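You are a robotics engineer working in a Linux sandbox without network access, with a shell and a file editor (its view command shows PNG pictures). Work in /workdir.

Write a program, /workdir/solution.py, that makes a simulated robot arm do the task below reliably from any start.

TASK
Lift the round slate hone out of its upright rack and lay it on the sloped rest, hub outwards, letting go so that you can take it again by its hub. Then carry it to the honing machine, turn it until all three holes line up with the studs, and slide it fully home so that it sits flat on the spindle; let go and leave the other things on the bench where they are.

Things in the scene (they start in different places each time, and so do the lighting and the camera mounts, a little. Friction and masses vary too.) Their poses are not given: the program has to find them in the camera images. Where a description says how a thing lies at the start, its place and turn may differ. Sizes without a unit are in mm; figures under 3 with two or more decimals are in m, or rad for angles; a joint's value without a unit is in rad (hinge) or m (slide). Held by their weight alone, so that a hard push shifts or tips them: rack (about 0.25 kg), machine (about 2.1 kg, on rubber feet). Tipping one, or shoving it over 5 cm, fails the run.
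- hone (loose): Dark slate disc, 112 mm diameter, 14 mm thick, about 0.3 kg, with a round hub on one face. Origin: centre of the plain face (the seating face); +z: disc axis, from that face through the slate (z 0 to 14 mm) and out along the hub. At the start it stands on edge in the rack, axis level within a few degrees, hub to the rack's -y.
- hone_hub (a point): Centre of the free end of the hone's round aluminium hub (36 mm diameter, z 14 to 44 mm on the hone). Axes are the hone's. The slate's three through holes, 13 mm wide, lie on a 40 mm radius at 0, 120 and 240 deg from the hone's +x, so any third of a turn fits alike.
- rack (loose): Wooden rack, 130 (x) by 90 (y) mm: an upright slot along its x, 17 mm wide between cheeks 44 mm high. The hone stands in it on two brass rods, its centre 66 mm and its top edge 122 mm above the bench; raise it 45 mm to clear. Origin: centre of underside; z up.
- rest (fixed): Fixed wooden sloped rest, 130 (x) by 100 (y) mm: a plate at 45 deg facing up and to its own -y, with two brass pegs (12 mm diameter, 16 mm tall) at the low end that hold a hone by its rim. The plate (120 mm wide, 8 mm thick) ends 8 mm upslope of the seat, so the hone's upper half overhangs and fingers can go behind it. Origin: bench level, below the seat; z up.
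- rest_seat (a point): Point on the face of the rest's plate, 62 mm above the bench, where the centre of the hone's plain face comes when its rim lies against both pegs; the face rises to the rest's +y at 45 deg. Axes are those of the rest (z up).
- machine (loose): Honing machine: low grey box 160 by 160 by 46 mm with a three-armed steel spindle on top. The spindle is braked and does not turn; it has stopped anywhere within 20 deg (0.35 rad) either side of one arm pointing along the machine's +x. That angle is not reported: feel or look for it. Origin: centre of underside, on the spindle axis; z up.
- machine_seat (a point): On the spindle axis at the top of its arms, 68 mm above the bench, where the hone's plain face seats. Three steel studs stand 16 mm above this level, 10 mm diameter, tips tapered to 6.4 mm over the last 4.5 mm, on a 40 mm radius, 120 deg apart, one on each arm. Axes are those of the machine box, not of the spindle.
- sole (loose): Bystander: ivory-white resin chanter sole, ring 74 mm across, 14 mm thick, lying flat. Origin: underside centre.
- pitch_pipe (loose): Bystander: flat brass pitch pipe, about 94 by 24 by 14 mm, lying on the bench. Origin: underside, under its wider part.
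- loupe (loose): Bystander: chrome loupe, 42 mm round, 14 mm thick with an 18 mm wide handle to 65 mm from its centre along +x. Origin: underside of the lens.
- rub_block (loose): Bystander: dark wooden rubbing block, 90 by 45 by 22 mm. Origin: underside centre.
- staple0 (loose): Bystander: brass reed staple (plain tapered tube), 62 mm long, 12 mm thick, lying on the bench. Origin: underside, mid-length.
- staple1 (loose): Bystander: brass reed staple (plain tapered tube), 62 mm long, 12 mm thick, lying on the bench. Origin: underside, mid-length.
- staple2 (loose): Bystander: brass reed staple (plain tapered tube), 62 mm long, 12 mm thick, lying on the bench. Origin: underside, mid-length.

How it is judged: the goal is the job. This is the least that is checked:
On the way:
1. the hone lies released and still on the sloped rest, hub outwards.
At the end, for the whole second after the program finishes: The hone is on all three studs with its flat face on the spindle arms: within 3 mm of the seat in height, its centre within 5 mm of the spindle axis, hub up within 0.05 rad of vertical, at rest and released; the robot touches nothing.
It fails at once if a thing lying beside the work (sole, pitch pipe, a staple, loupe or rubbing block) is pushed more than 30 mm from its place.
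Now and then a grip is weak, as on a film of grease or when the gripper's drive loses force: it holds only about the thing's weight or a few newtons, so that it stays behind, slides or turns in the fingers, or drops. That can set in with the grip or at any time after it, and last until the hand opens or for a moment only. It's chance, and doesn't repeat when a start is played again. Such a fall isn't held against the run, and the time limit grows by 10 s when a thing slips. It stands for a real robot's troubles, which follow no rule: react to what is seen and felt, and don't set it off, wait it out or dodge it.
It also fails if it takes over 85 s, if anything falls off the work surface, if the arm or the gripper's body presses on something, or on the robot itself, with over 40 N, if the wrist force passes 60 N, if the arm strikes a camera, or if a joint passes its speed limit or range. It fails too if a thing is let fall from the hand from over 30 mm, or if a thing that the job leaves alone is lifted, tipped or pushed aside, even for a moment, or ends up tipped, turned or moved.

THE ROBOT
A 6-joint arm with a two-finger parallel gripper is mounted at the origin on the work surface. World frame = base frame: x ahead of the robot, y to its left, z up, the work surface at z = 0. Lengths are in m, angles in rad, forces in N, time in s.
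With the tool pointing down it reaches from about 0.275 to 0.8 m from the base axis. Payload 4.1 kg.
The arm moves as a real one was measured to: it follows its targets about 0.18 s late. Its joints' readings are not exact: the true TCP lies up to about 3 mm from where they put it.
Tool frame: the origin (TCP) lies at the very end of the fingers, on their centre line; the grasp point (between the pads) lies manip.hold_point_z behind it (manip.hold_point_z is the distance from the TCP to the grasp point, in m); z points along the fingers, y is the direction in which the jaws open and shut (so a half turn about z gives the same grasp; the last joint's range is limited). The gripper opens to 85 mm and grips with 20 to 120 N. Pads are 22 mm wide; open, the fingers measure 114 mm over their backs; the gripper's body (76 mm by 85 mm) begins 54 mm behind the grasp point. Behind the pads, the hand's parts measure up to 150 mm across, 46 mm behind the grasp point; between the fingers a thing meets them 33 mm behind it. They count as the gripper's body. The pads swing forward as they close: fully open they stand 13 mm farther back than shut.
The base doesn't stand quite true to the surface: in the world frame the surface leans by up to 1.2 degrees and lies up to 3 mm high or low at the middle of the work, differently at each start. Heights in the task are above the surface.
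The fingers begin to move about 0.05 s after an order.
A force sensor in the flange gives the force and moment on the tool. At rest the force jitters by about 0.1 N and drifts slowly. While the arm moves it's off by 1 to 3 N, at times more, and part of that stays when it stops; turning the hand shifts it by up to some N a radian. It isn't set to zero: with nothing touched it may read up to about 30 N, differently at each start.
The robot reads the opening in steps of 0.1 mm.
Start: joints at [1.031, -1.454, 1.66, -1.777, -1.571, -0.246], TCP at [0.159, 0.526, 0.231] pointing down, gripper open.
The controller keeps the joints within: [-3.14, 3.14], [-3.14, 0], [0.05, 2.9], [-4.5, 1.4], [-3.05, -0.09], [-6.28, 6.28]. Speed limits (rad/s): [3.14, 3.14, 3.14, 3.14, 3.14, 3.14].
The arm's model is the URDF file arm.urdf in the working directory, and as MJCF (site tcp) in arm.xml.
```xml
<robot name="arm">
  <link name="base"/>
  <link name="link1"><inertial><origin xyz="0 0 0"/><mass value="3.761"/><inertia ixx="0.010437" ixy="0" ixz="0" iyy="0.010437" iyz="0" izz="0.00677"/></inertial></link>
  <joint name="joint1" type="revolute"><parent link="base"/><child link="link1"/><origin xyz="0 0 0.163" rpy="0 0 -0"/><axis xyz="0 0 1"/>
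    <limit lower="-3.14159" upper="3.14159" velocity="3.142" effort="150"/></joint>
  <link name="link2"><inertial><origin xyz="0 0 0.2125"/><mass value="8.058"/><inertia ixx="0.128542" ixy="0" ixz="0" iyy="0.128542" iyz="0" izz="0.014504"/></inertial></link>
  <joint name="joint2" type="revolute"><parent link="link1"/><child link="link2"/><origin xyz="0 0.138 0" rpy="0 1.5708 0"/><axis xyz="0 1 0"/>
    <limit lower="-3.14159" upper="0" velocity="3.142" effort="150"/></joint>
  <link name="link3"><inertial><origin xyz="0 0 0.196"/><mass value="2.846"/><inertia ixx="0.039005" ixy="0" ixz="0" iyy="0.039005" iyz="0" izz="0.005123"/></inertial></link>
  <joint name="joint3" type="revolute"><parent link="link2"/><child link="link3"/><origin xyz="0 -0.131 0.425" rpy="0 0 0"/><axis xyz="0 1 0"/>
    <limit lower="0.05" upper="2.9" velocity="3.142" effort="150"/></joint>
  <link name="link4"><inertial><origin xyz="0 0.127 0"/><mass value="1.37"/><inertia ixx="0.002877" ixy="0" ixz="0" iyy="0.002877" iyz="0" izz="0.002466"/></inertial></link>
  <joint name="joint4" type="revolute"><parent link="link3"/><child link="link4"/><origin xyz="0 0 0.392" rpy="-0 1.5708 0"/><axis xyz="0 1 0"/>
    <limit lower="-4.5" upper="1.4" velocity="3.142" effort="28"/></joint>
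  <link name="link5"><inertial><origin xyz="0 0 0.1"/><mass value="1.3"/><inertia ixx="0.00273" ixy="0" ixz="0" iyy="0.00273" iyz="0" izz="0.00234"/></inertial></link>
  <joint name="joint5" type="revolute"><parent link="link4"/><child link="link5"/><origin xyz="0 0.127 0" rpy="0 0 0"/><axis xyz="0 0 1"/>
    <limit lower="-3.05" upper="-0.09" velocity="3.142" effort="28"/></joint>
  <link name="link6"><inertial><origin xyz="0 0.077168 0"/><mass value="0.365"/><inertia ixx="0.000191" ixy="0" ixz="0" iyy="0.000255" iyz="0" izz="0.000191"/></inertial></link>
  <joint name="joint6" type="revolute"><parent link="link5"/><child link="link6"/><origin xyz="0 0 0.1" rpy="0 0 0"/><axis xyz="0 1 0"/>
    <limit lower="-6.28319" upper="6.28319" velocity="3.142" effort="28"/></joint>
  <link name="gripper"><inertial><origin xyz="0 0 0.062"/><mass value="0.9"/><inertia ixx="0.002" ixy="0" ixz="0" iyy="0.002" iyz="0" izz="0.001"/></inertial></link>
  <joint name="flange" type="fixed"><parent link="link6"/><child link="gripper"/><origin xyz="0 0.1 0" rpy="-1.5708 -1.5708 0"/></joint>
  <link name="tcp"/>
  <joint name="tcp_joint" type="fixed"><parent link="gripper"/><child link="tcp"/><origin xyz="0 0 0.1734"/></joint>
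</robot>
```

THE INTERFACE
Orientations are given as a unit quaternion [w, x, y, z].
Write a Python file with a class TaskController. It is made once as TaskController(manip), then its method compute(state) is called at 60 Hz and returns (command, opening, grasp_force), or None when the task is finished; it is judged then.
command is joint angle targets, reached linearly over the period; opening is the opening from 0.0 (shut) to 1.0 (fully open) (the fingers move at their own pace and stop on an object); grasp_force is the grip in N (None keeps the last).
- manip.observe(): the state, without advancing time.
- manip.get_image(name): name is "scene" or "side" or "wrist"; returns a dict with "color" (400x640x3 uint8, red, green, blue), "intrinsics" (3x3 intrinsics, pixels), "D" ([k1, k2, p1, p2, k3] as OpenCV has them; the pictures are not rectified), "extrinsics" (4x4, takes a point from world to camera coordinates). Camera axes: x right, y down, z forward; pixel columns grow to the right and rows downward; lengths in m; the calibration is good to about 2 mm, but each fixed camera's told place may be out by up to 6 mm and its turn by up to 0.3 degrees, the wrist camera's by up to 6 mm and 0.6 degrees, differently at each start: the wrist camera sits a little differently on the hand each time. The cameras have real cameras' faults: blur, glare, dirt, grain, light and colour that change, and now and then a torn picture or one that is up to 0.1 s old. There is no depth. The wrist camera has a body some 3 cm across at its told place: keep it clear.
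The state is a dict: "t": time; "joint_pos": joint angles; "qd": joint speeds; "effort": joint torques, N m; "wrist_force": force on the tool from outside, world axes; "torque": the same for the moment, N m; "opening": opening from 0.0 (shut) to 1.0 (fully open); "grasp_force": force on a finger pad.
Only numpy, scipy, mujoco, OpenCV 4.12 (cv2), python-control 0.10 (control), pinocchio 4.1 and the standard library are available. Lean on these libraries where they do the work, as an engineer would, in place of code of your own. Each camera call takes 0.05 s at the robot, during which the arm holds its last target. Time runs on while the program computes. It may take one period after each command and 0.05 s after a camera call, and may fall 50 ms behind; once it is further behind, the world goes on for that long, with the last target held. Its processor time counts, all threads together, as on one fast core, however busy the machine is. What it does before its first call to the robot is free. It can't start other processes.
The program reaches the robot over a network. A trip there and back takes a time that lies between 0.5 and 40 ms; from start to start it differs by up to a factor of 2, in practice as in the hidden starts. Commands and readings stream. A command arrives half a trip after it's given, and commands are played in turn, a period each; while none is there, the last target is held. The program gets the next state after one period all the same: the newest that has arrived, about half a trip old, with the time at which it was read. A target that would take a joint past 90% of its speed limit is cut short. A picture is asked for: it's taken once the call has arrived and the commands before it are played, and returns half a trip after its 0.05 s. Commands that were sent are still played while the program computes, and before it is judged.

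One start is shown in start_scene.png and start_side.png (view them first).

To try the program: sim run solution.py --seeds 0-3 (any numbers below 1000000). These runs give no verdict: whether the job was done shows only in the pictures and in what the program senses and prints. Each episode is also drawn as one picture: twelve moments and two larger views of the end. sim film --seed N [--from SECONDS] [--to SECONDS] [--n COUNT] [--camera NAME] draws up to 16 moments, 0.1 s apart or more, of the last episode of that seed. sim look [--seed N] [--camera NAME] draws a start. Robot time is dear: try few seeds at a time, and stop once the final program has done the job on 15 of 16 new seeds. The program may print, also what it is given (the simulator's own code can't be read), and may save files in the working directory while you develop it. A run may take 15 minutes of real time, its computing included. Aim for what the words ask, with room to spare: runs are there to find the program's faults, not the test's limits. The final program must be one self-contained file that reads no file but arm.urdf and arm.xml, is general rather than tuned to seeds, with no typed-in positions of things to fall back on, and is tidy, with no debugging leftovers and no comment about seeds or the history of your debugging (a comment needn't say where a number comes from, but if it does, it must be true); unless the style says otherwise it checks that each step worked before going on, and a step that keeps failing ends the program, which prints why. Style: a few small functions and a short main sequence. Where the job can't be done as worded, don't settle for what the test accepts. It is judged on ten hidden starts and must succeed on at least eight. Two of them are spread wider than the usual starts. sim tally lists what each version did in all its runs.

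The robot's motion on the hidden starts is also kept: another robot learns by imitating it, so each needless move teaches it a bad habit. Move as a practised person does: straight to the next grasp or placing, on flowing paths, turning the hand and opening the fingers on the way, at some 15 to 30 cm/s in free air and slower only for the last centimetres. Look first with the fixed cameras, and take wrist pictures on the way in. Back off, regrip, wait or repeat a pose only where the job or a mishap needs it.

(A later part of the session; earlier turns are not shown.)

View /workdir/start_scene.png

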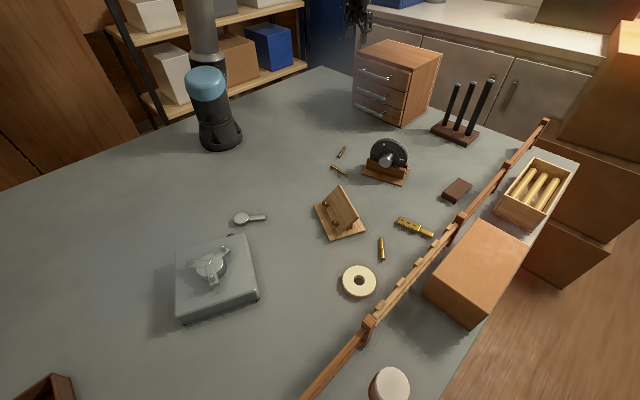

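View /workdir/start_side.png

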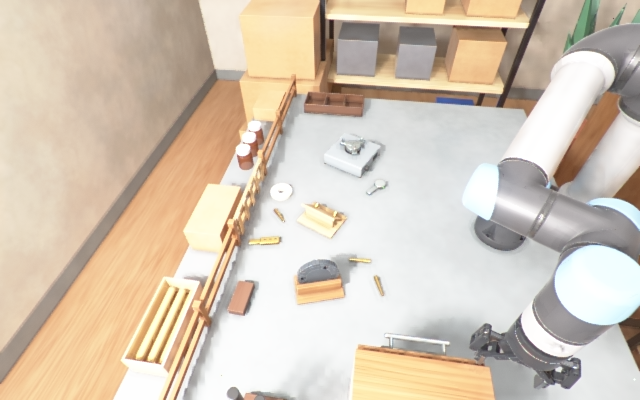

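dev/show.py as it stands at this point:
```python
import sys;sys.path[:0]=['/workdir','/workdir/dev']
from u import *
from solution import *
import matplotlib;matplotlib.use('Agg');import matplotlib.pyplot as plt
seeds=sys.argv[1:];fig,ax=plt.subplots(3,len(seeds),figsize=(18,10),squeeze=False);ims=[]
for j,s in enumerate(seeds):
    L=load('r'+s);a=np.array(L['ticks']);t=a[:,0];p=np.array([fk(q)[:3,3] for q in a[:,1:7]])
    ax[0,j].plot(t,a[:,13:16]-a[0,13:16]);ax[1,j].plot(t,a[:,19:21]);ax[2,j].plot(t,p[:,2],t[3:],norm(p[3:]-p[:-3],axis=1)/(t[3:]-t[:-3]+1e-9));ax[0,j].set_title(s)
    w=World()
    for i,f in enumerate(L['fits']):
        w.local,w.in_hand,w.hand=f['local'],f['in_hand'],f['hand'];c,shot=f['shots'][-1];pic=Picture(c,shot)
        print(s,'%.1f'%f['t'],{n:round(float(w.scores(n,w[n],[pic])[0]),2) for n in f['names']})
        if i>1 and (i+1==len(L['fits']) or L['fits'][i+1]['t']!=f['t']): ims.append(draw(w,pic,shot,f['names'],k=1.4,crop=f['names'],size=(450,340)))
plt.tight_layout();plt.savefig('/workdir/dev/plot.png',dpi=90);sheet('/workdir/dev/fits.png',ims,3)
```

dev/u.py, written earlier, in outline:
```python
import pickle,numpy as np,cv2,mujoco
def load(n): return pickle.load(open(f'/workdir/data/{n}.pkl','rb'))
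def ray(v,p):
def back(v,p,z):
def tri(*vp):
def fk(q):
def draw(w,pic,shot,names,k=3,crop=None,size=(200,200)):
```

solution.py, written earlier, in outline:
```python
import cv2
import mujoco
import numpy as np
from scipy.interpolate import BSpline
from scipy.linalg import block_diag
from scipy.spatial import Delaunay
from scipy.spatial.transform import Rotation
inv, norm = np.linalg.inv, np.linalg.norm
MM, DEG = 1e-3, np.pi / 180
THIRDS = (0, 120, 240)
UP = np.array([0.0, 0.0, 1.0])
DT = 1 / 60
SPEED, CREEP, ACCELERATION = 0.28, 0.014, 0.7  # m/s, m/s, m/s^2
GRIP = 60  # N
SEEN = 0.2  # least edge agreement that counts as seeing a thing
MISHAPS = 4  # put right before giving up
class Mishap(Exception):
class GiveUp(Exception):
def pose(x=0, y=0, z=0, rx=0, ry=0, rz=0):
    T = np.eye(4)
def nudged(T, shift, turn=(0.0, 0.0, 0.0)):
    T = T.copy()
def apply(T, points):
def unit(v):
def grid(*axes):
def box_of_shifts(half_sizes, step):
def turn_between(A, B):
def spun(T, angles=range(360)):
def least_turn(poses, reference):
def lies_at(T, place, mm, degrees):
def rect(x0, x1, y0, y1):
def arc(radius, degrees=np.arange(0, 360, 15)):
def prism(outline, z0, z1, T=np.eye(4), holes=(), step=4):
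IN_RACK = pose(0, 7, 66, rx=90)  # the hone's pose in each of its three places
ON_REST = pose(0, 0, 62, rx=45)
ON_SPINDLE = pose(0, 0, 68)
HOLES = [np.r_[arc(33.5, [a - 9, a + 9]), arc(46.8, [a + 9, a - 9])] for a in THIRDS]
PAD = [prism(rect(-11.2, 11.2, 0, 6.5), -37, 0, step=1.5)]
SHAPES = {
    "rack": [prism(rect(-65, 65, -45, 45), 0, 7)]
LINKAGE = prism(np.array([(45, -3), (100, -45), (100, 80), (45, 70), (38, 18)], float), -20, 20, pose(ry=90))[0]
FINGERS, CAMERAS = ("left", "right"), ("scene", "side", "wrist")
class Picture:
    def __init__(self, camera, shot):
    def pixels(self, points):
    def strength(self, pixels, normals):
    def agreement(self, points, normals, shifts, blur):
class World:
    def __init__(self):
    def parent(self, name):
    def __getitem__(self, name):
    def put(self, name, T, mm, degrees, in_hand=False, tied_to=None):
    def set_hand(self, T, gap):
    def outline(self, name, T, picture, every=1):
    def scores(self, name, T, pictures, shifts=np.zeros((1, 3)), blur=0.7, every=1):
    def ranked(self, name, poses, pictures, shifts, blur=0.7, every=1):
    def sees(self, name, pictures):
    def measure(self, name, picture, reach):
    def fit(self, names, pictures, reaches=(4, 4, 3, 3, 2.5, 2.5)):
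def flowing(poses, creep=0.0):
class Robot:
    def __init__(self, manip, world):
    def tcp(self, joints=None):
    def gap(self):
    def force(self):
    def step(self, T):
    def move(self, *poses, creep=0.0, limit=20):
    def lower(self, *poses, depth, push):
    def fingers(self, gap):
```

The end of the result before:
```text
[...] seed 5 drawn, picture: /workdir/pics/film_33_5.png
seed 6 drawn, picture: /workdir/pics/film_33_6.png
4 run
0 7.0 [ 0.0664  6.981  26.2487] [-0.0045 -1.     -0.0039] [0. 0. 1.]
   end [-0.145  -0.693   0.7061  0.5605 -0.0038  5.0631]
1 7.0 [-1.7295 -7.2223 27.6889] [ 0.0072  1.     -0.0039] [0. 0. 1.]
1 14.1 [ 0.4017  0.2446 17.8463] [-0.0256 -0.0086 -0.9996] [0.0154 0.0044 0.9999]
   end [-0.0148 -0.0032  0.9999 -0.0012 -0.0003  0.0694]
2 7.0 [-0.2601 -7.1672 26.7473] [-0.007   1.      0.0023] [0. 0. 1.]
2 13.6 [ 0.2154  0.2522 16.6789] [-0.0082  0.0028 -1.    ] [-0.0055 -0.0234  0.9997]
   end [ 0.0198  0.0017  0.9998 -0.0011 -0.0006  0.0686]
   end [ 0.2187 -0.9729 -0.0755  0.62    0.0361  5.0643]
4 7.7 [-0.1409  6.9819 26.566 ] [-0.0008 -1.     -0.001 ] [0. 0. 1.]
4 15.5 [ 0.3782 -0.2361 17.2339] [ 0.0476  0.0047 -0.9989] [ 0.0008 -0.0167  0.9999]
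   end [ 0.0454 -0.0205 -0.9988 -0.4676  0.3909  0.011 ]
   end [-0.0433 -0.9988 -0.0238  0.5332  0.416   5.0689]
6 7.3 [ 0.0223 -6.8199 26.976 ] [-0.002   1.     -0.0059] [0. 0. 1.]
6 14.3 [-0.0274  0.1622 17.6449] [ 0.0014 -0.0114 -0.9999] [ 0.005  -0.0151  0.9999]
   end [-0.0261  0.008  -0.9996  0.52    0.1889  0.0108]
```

```bash
cd /workdir; python dev/show.py 0 4 5 6
```

View /workdir/dev/plot.png

View /workdir/dev/fits.png

View /workdir/pics/film_29_0.png

```text
0 0.2 {'left': 0.53, 'right': 0.69}
0 0.2 {'rack': 0.61, 'rest': 0.57, 'machine': 0.46, 'hone': 0.39}
0 3.6 {'rack': 0.69, 'hone': 0.82, 'left': 0.57, 'right': 0.53}
0 7.0 {'hone': 0.6, 'rest': 0.69}
0 10.6 {'hone': 0.7, 'rest': 0.7}
0 10.6 {'hone': 0.7}
4 0.2 {'left': 0.67, 'right': 0.66}
4 0.2 {'rack': 0.55, 'rest': 0.53, 'machine': 0.33, 'hone': 0.28}
4 3.8 {'rack': 0.67, 'hone': 0.78, 'left': 0.48, 'right': 0.57}
4 7.7 {'hone': 0.75, 'rest': 0.7}
4 11.3 {'hone': 0.7, 'rest': 0.69}
4 11.3 {'hone': 0.7}
4 15.5 {'hone': 0.67, 'machine': 0.57, 'spindle': 0.42}
5 0.2 {'left': 0.55, 'right': 0.5}
5 0.2 {'rack': 0.68, 'rest': 0.48, 'machine': 0.51, 'hone': 0.47}
5 3.3 {'rack': 0.56, 'hone': 0.8, 'left': 0.43, 'right': 0.55}
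6 0.2 {'left': 0.53, 'right': 0.67}
6 0.2 {'rack': 0.63, 'rest': 0.57, 'machine': 0.38, 'hone': 0.46}
6 3.8 {'rack': 0.5, 'hone': 0.61, 'left': 0.41, 'right': 0.39}
6 7.3 {'hone': 0.6, 'rest': 0.66}
6 10.9 {'hone': 0.54, 'rest': 0.63}
6 10.9 {'hone': 0.55}
6 14.3 {'hone': 0.61, 'machine': 0.51, 'spindle': 0.38}
```

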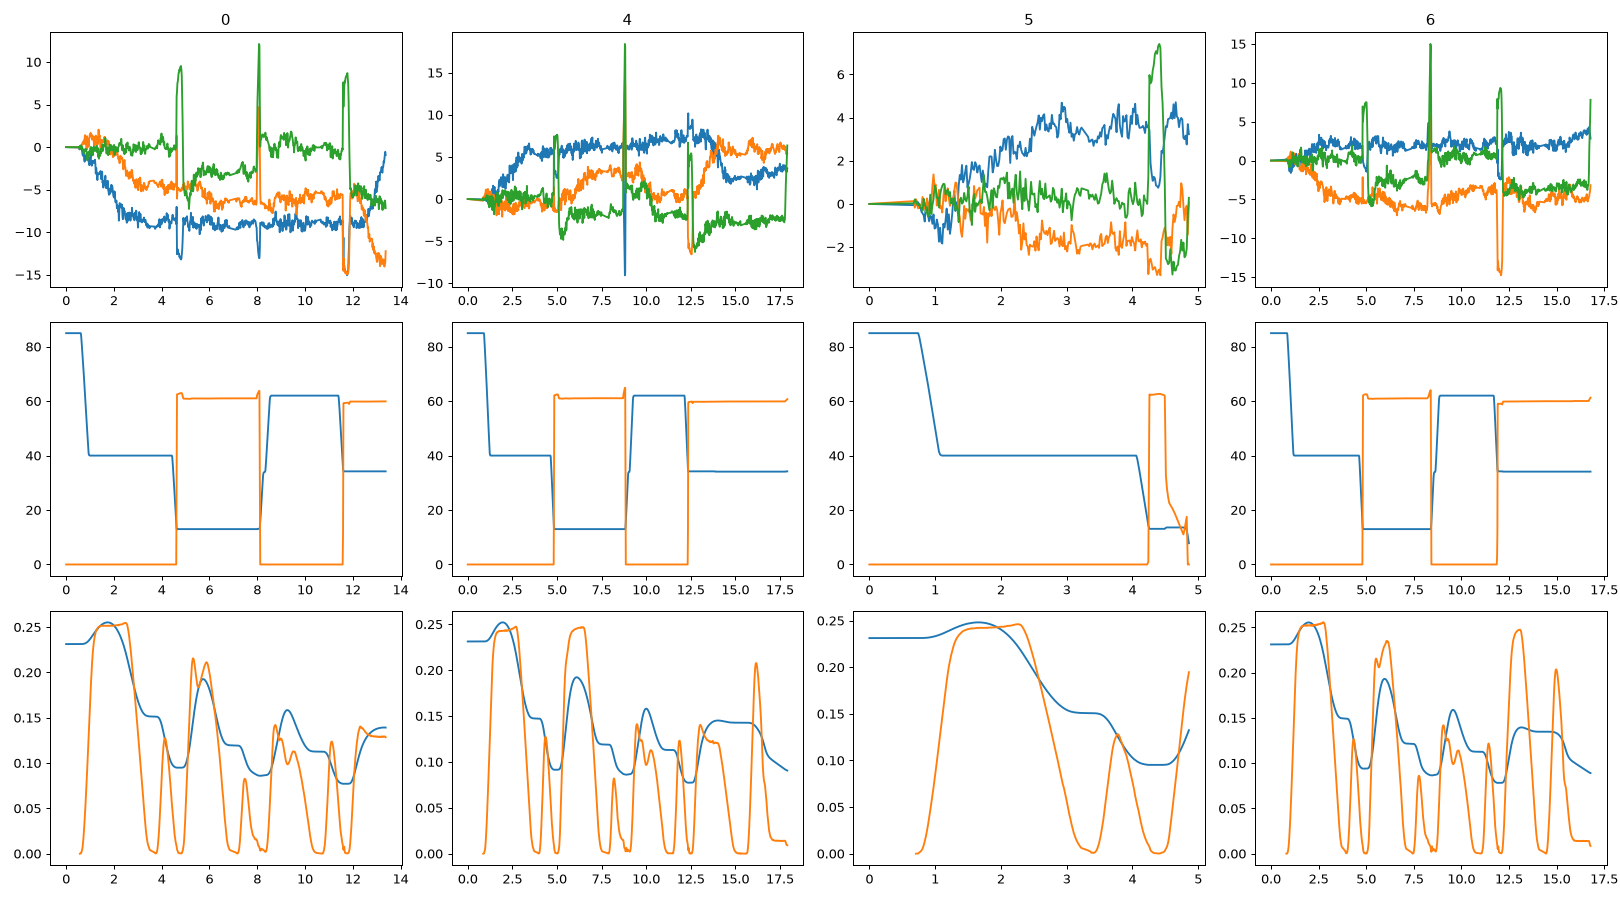

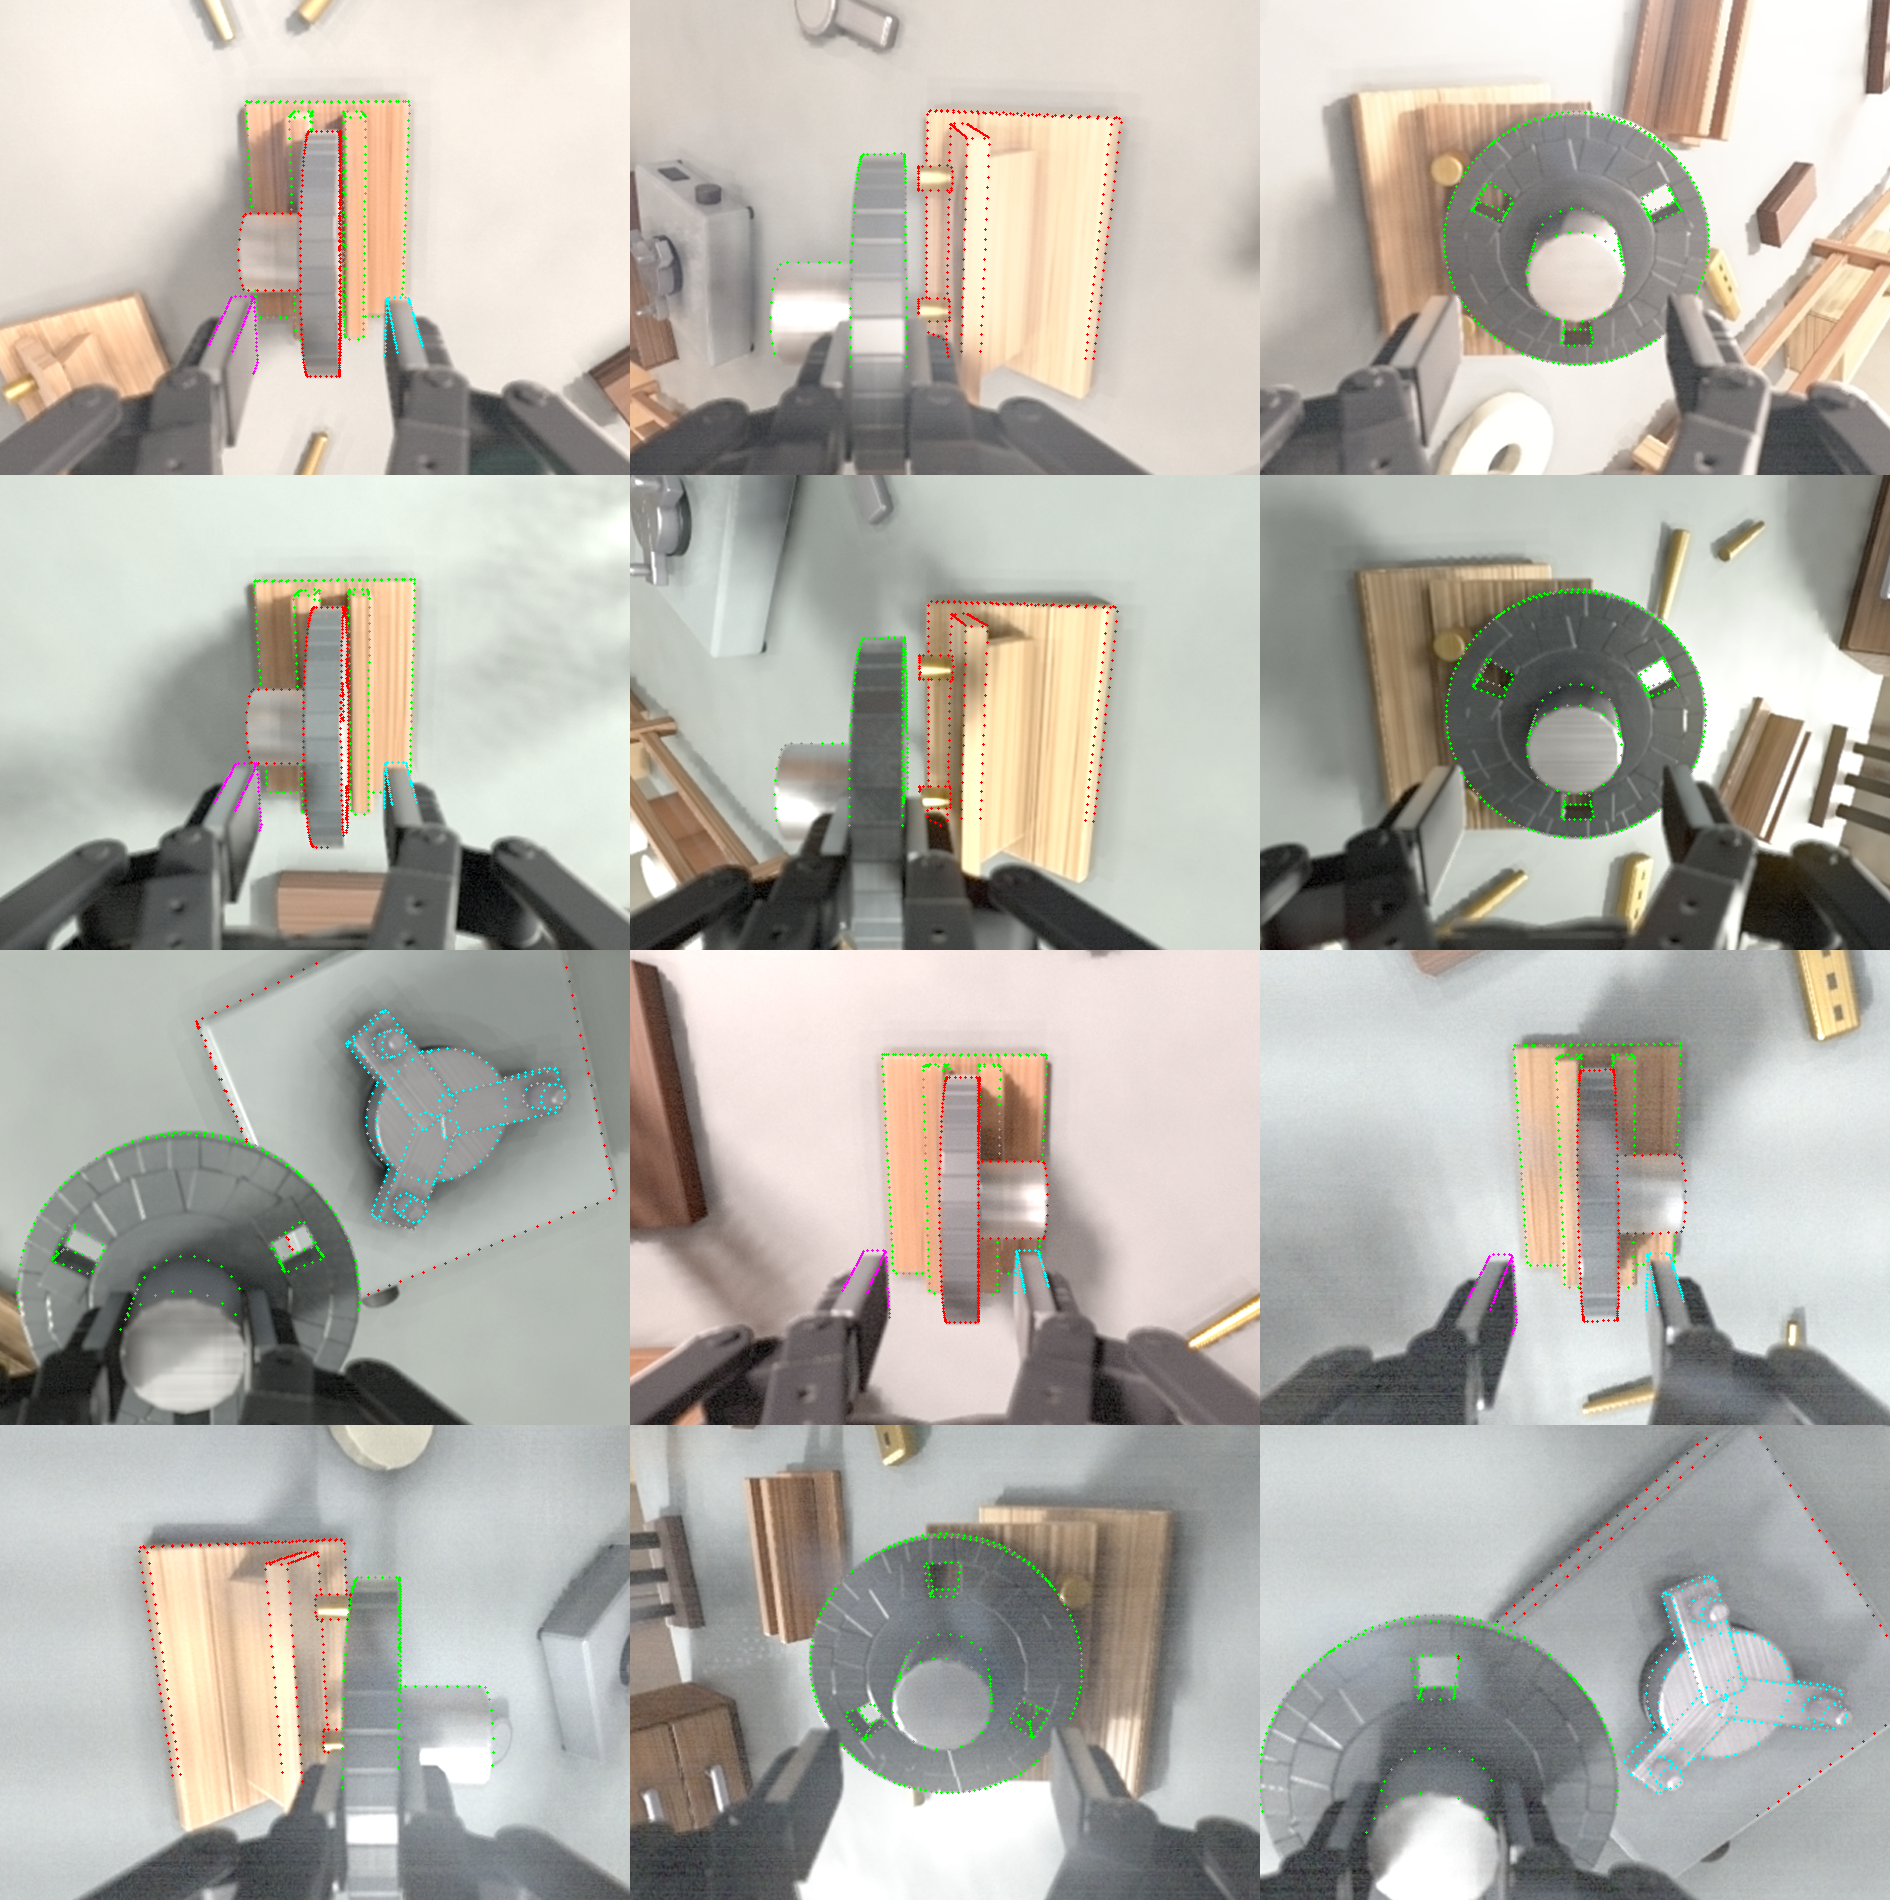

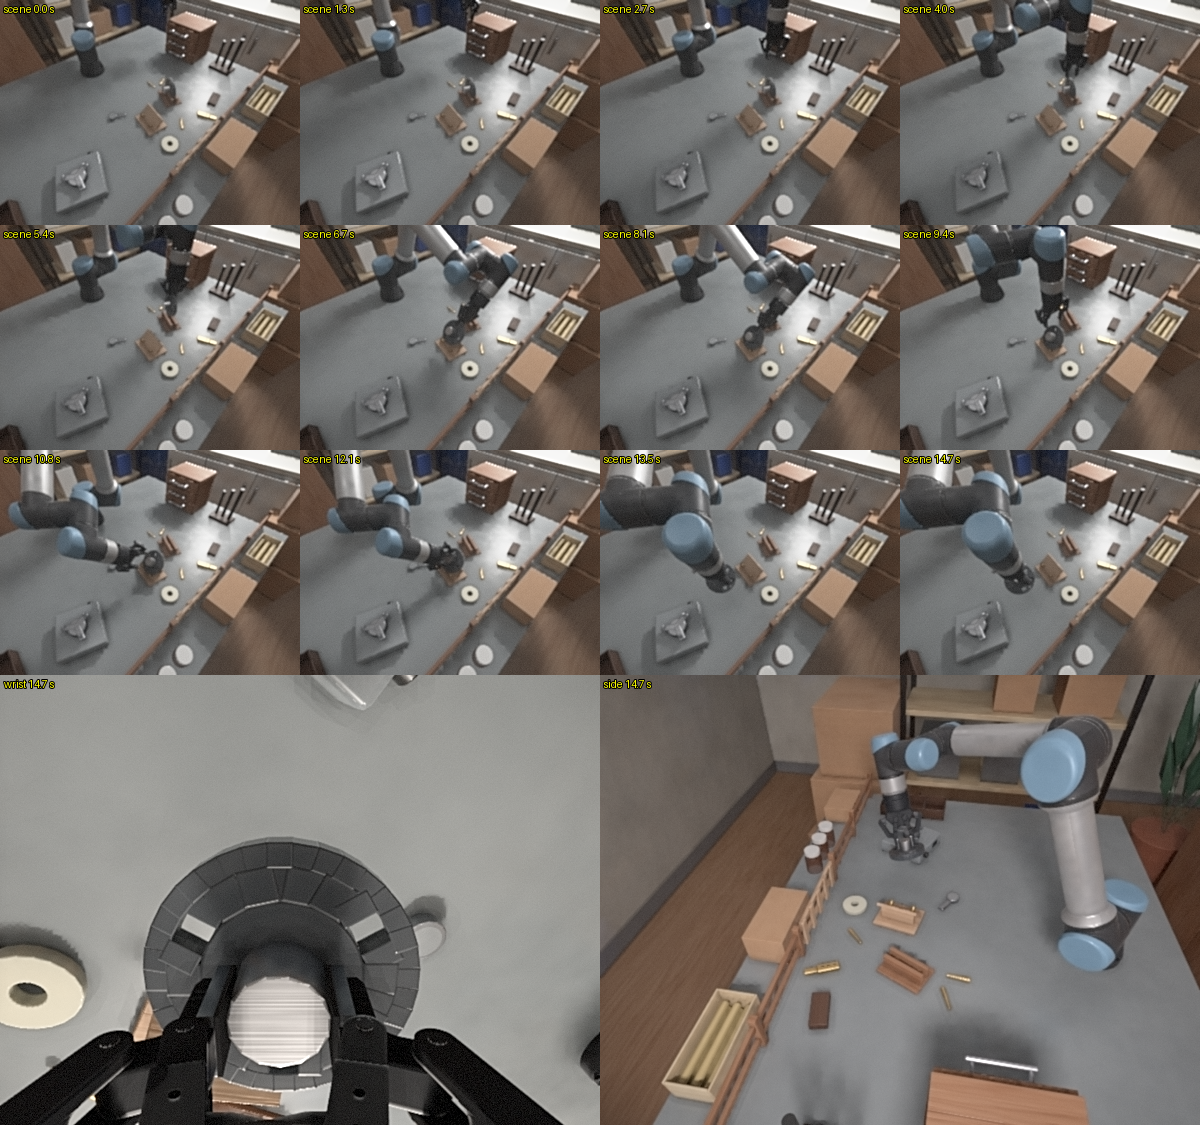

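```bash
cd /workdir/dev; cat > seat.py <<'E'
import sys;sys.path[:0]=['/workdir']
from u import *
from solution import *
import matplotlib;matplotlib.use('Agg');import matplotlib.pyplot as plt
S=sys.argv[1:];fig,ax=plt.subplots(2,len(S),figsize=(18,8))
for j,s in enumerate(S):
    L=load('r'+s);f=[f for f in L['fits'] if 'spindle' in f['names']][-1];a=np.array(L['ticks']);a=a[(a[:,0]>f['t'])&(a[:,20]>5)]
    h=np.array([(inv(f['local']['spindle'])@fk(q)@f['local']['hone'])[2,3]*1e3-68 for q in a[:,1:7]]);a=a[h<22];h=h[h<22]
    F=a[:,13:19]-a[:10,13:19].mean(0);ax[0,j].plot(h,F[:,:3],'.-');ax[1,j].plot(h,F[:,3:],'.-');ax[0,j].set_title(s)
    w=World();w.in_hand,w.hand=f['in_hand'],f['hand'];p=Picture(*f['shots'][-1])
    for n in ('spindle','machine','hone'):
        w.local=dict(f['local']);w.cov*=0;w.put(n,w[n],10,3,in_hand=n=='hone');b=w[n];w.fit([n],[p]);print(s,n,(w[n]@ON_SPINDLE-b@ON_SPINDLE)[:3,3]*1e3,turn_between(b,w[n])/DEG,end='')
        print(' sd',np.sqrt(np.diag(f['pre'][1])[w.slot[n]])*1e3)
    print('  normals',*[f['local'][n][:3,2] for n in ('rack','rest','machine')],[round(f['local'][n][2,3]*1e3,1) for n in ('rack','rest','machine')])
plt.tight_layout();plt.savefig('plot.png',dpi=90)
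E
python seat.py 1 2 4 6
```

View /workdir/dev/plot.png

View /workdir/pics/film_33_6.png

```text
1 spindle [-0.1191  0.0086 -0.1142] [ 0.0816  0.7723 -0.0055] sd [ 1.6682  1.7223  1.9522  9.5671  9.6361 70.1496]
1 machine [-0.6887 -0.3683  0.2526] [ 0.4978 -0.6289  0.2882] sd [1.5142 1.5736 1.8224 9.3806 9.4638 6.915 ]
1 hone [-0.9828 -0.455  -0.1069] [ 0.5184 -1.1662 -0.0438] sd [ 3.      3.      3.     52.3599 52.3599 52.3599]
  normals [ 0.0097 -0.0052  0.9999] [0.0179 0.0013 0.9998] [0.0152 0.0044 0.9999] [np.float64(-0.6), np.float64(0.8), np.float64(-3.8)]
2 spindle [-0.0975 -0.2798 -0.4737] [-0.9859  0.2603 -0.0359] sd [ 1.4355  1.3676  1.6271  9.7427  9.1454 70.1566]
2 machine [-0.9389  1.0429 -0.9117] [-1.0375 -0.4644  0.0821] sd [1.2533 1.1749 1.4688 9.5634 8.9636 6.9812]
2 hone [-0.0426 -0.043  -0.0703] [ 0.0444 -0.0435 -0.2709] sd [ 3.      3.      3.     52.3599 52.3599 52.3599]
  normals [-0.0076 -0.012   0.9999] [ 0.0088 -0.0129  0.9999] [-0.0052 -0.0234  0.9997] [np.float64(-0.2), np.float64(-2.5), np.float64(-5.7)]
4 spindle [0.0562 0.0134 0.1889] [-0.2276  0.6138 -0.0668] sd [ 1.7296  1.6788  1.8726  9.3373  8.4523 70.1359]
4 machine [-1.7905  0.5304 -2.7246] [-1.2734 -0.3174  0.7063] sd [1.5816 1.5259 1.7369 9.1692 8.2018 6.808 ]
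4 hone [-0.3494  0.3424 -0.0569] [-0.3093 -0.3272 -0.0033] sd [ 3.      3.      3.     52.3599 52.3599 52.3599]
  normals [ 0.0075 -0.0009  1.    ] [ 0.0075 -0.0039  1.    ] [ 0.001  -0.0166  0.9999] [np.float64(-1.3), np.float64(-0.2), np.float64(0.3)]
6 spindle [ 0.4573 -0.0559  0.7787] [ 0.2137 -0.4815  0.9042] sd [ 1.9126  1.8048  2.1212  9.3815  9.3143 70.2507]
6 machine [-0.4517  0.7986  0.8016] [-0.2287 -0.555   0.3245] sd [1.7799 1.6636 2.0024 9.2082 9.1205 7.873 ]
6 hone [0.5089 0.3728 0.101 ] [-0.3183  0.4598 -0.078 ] sd [ 3.      3.      3.     52.3599 52.3599 52.3599]
  normals [ 0.0065 -0.0034  1.    ] [ 0.0149 -0.0072  0.9999] [ 0.005  -0.0147  0.9999] [np.float64(1.8), np.float64(2.9), np.float64(-1.0)]
```

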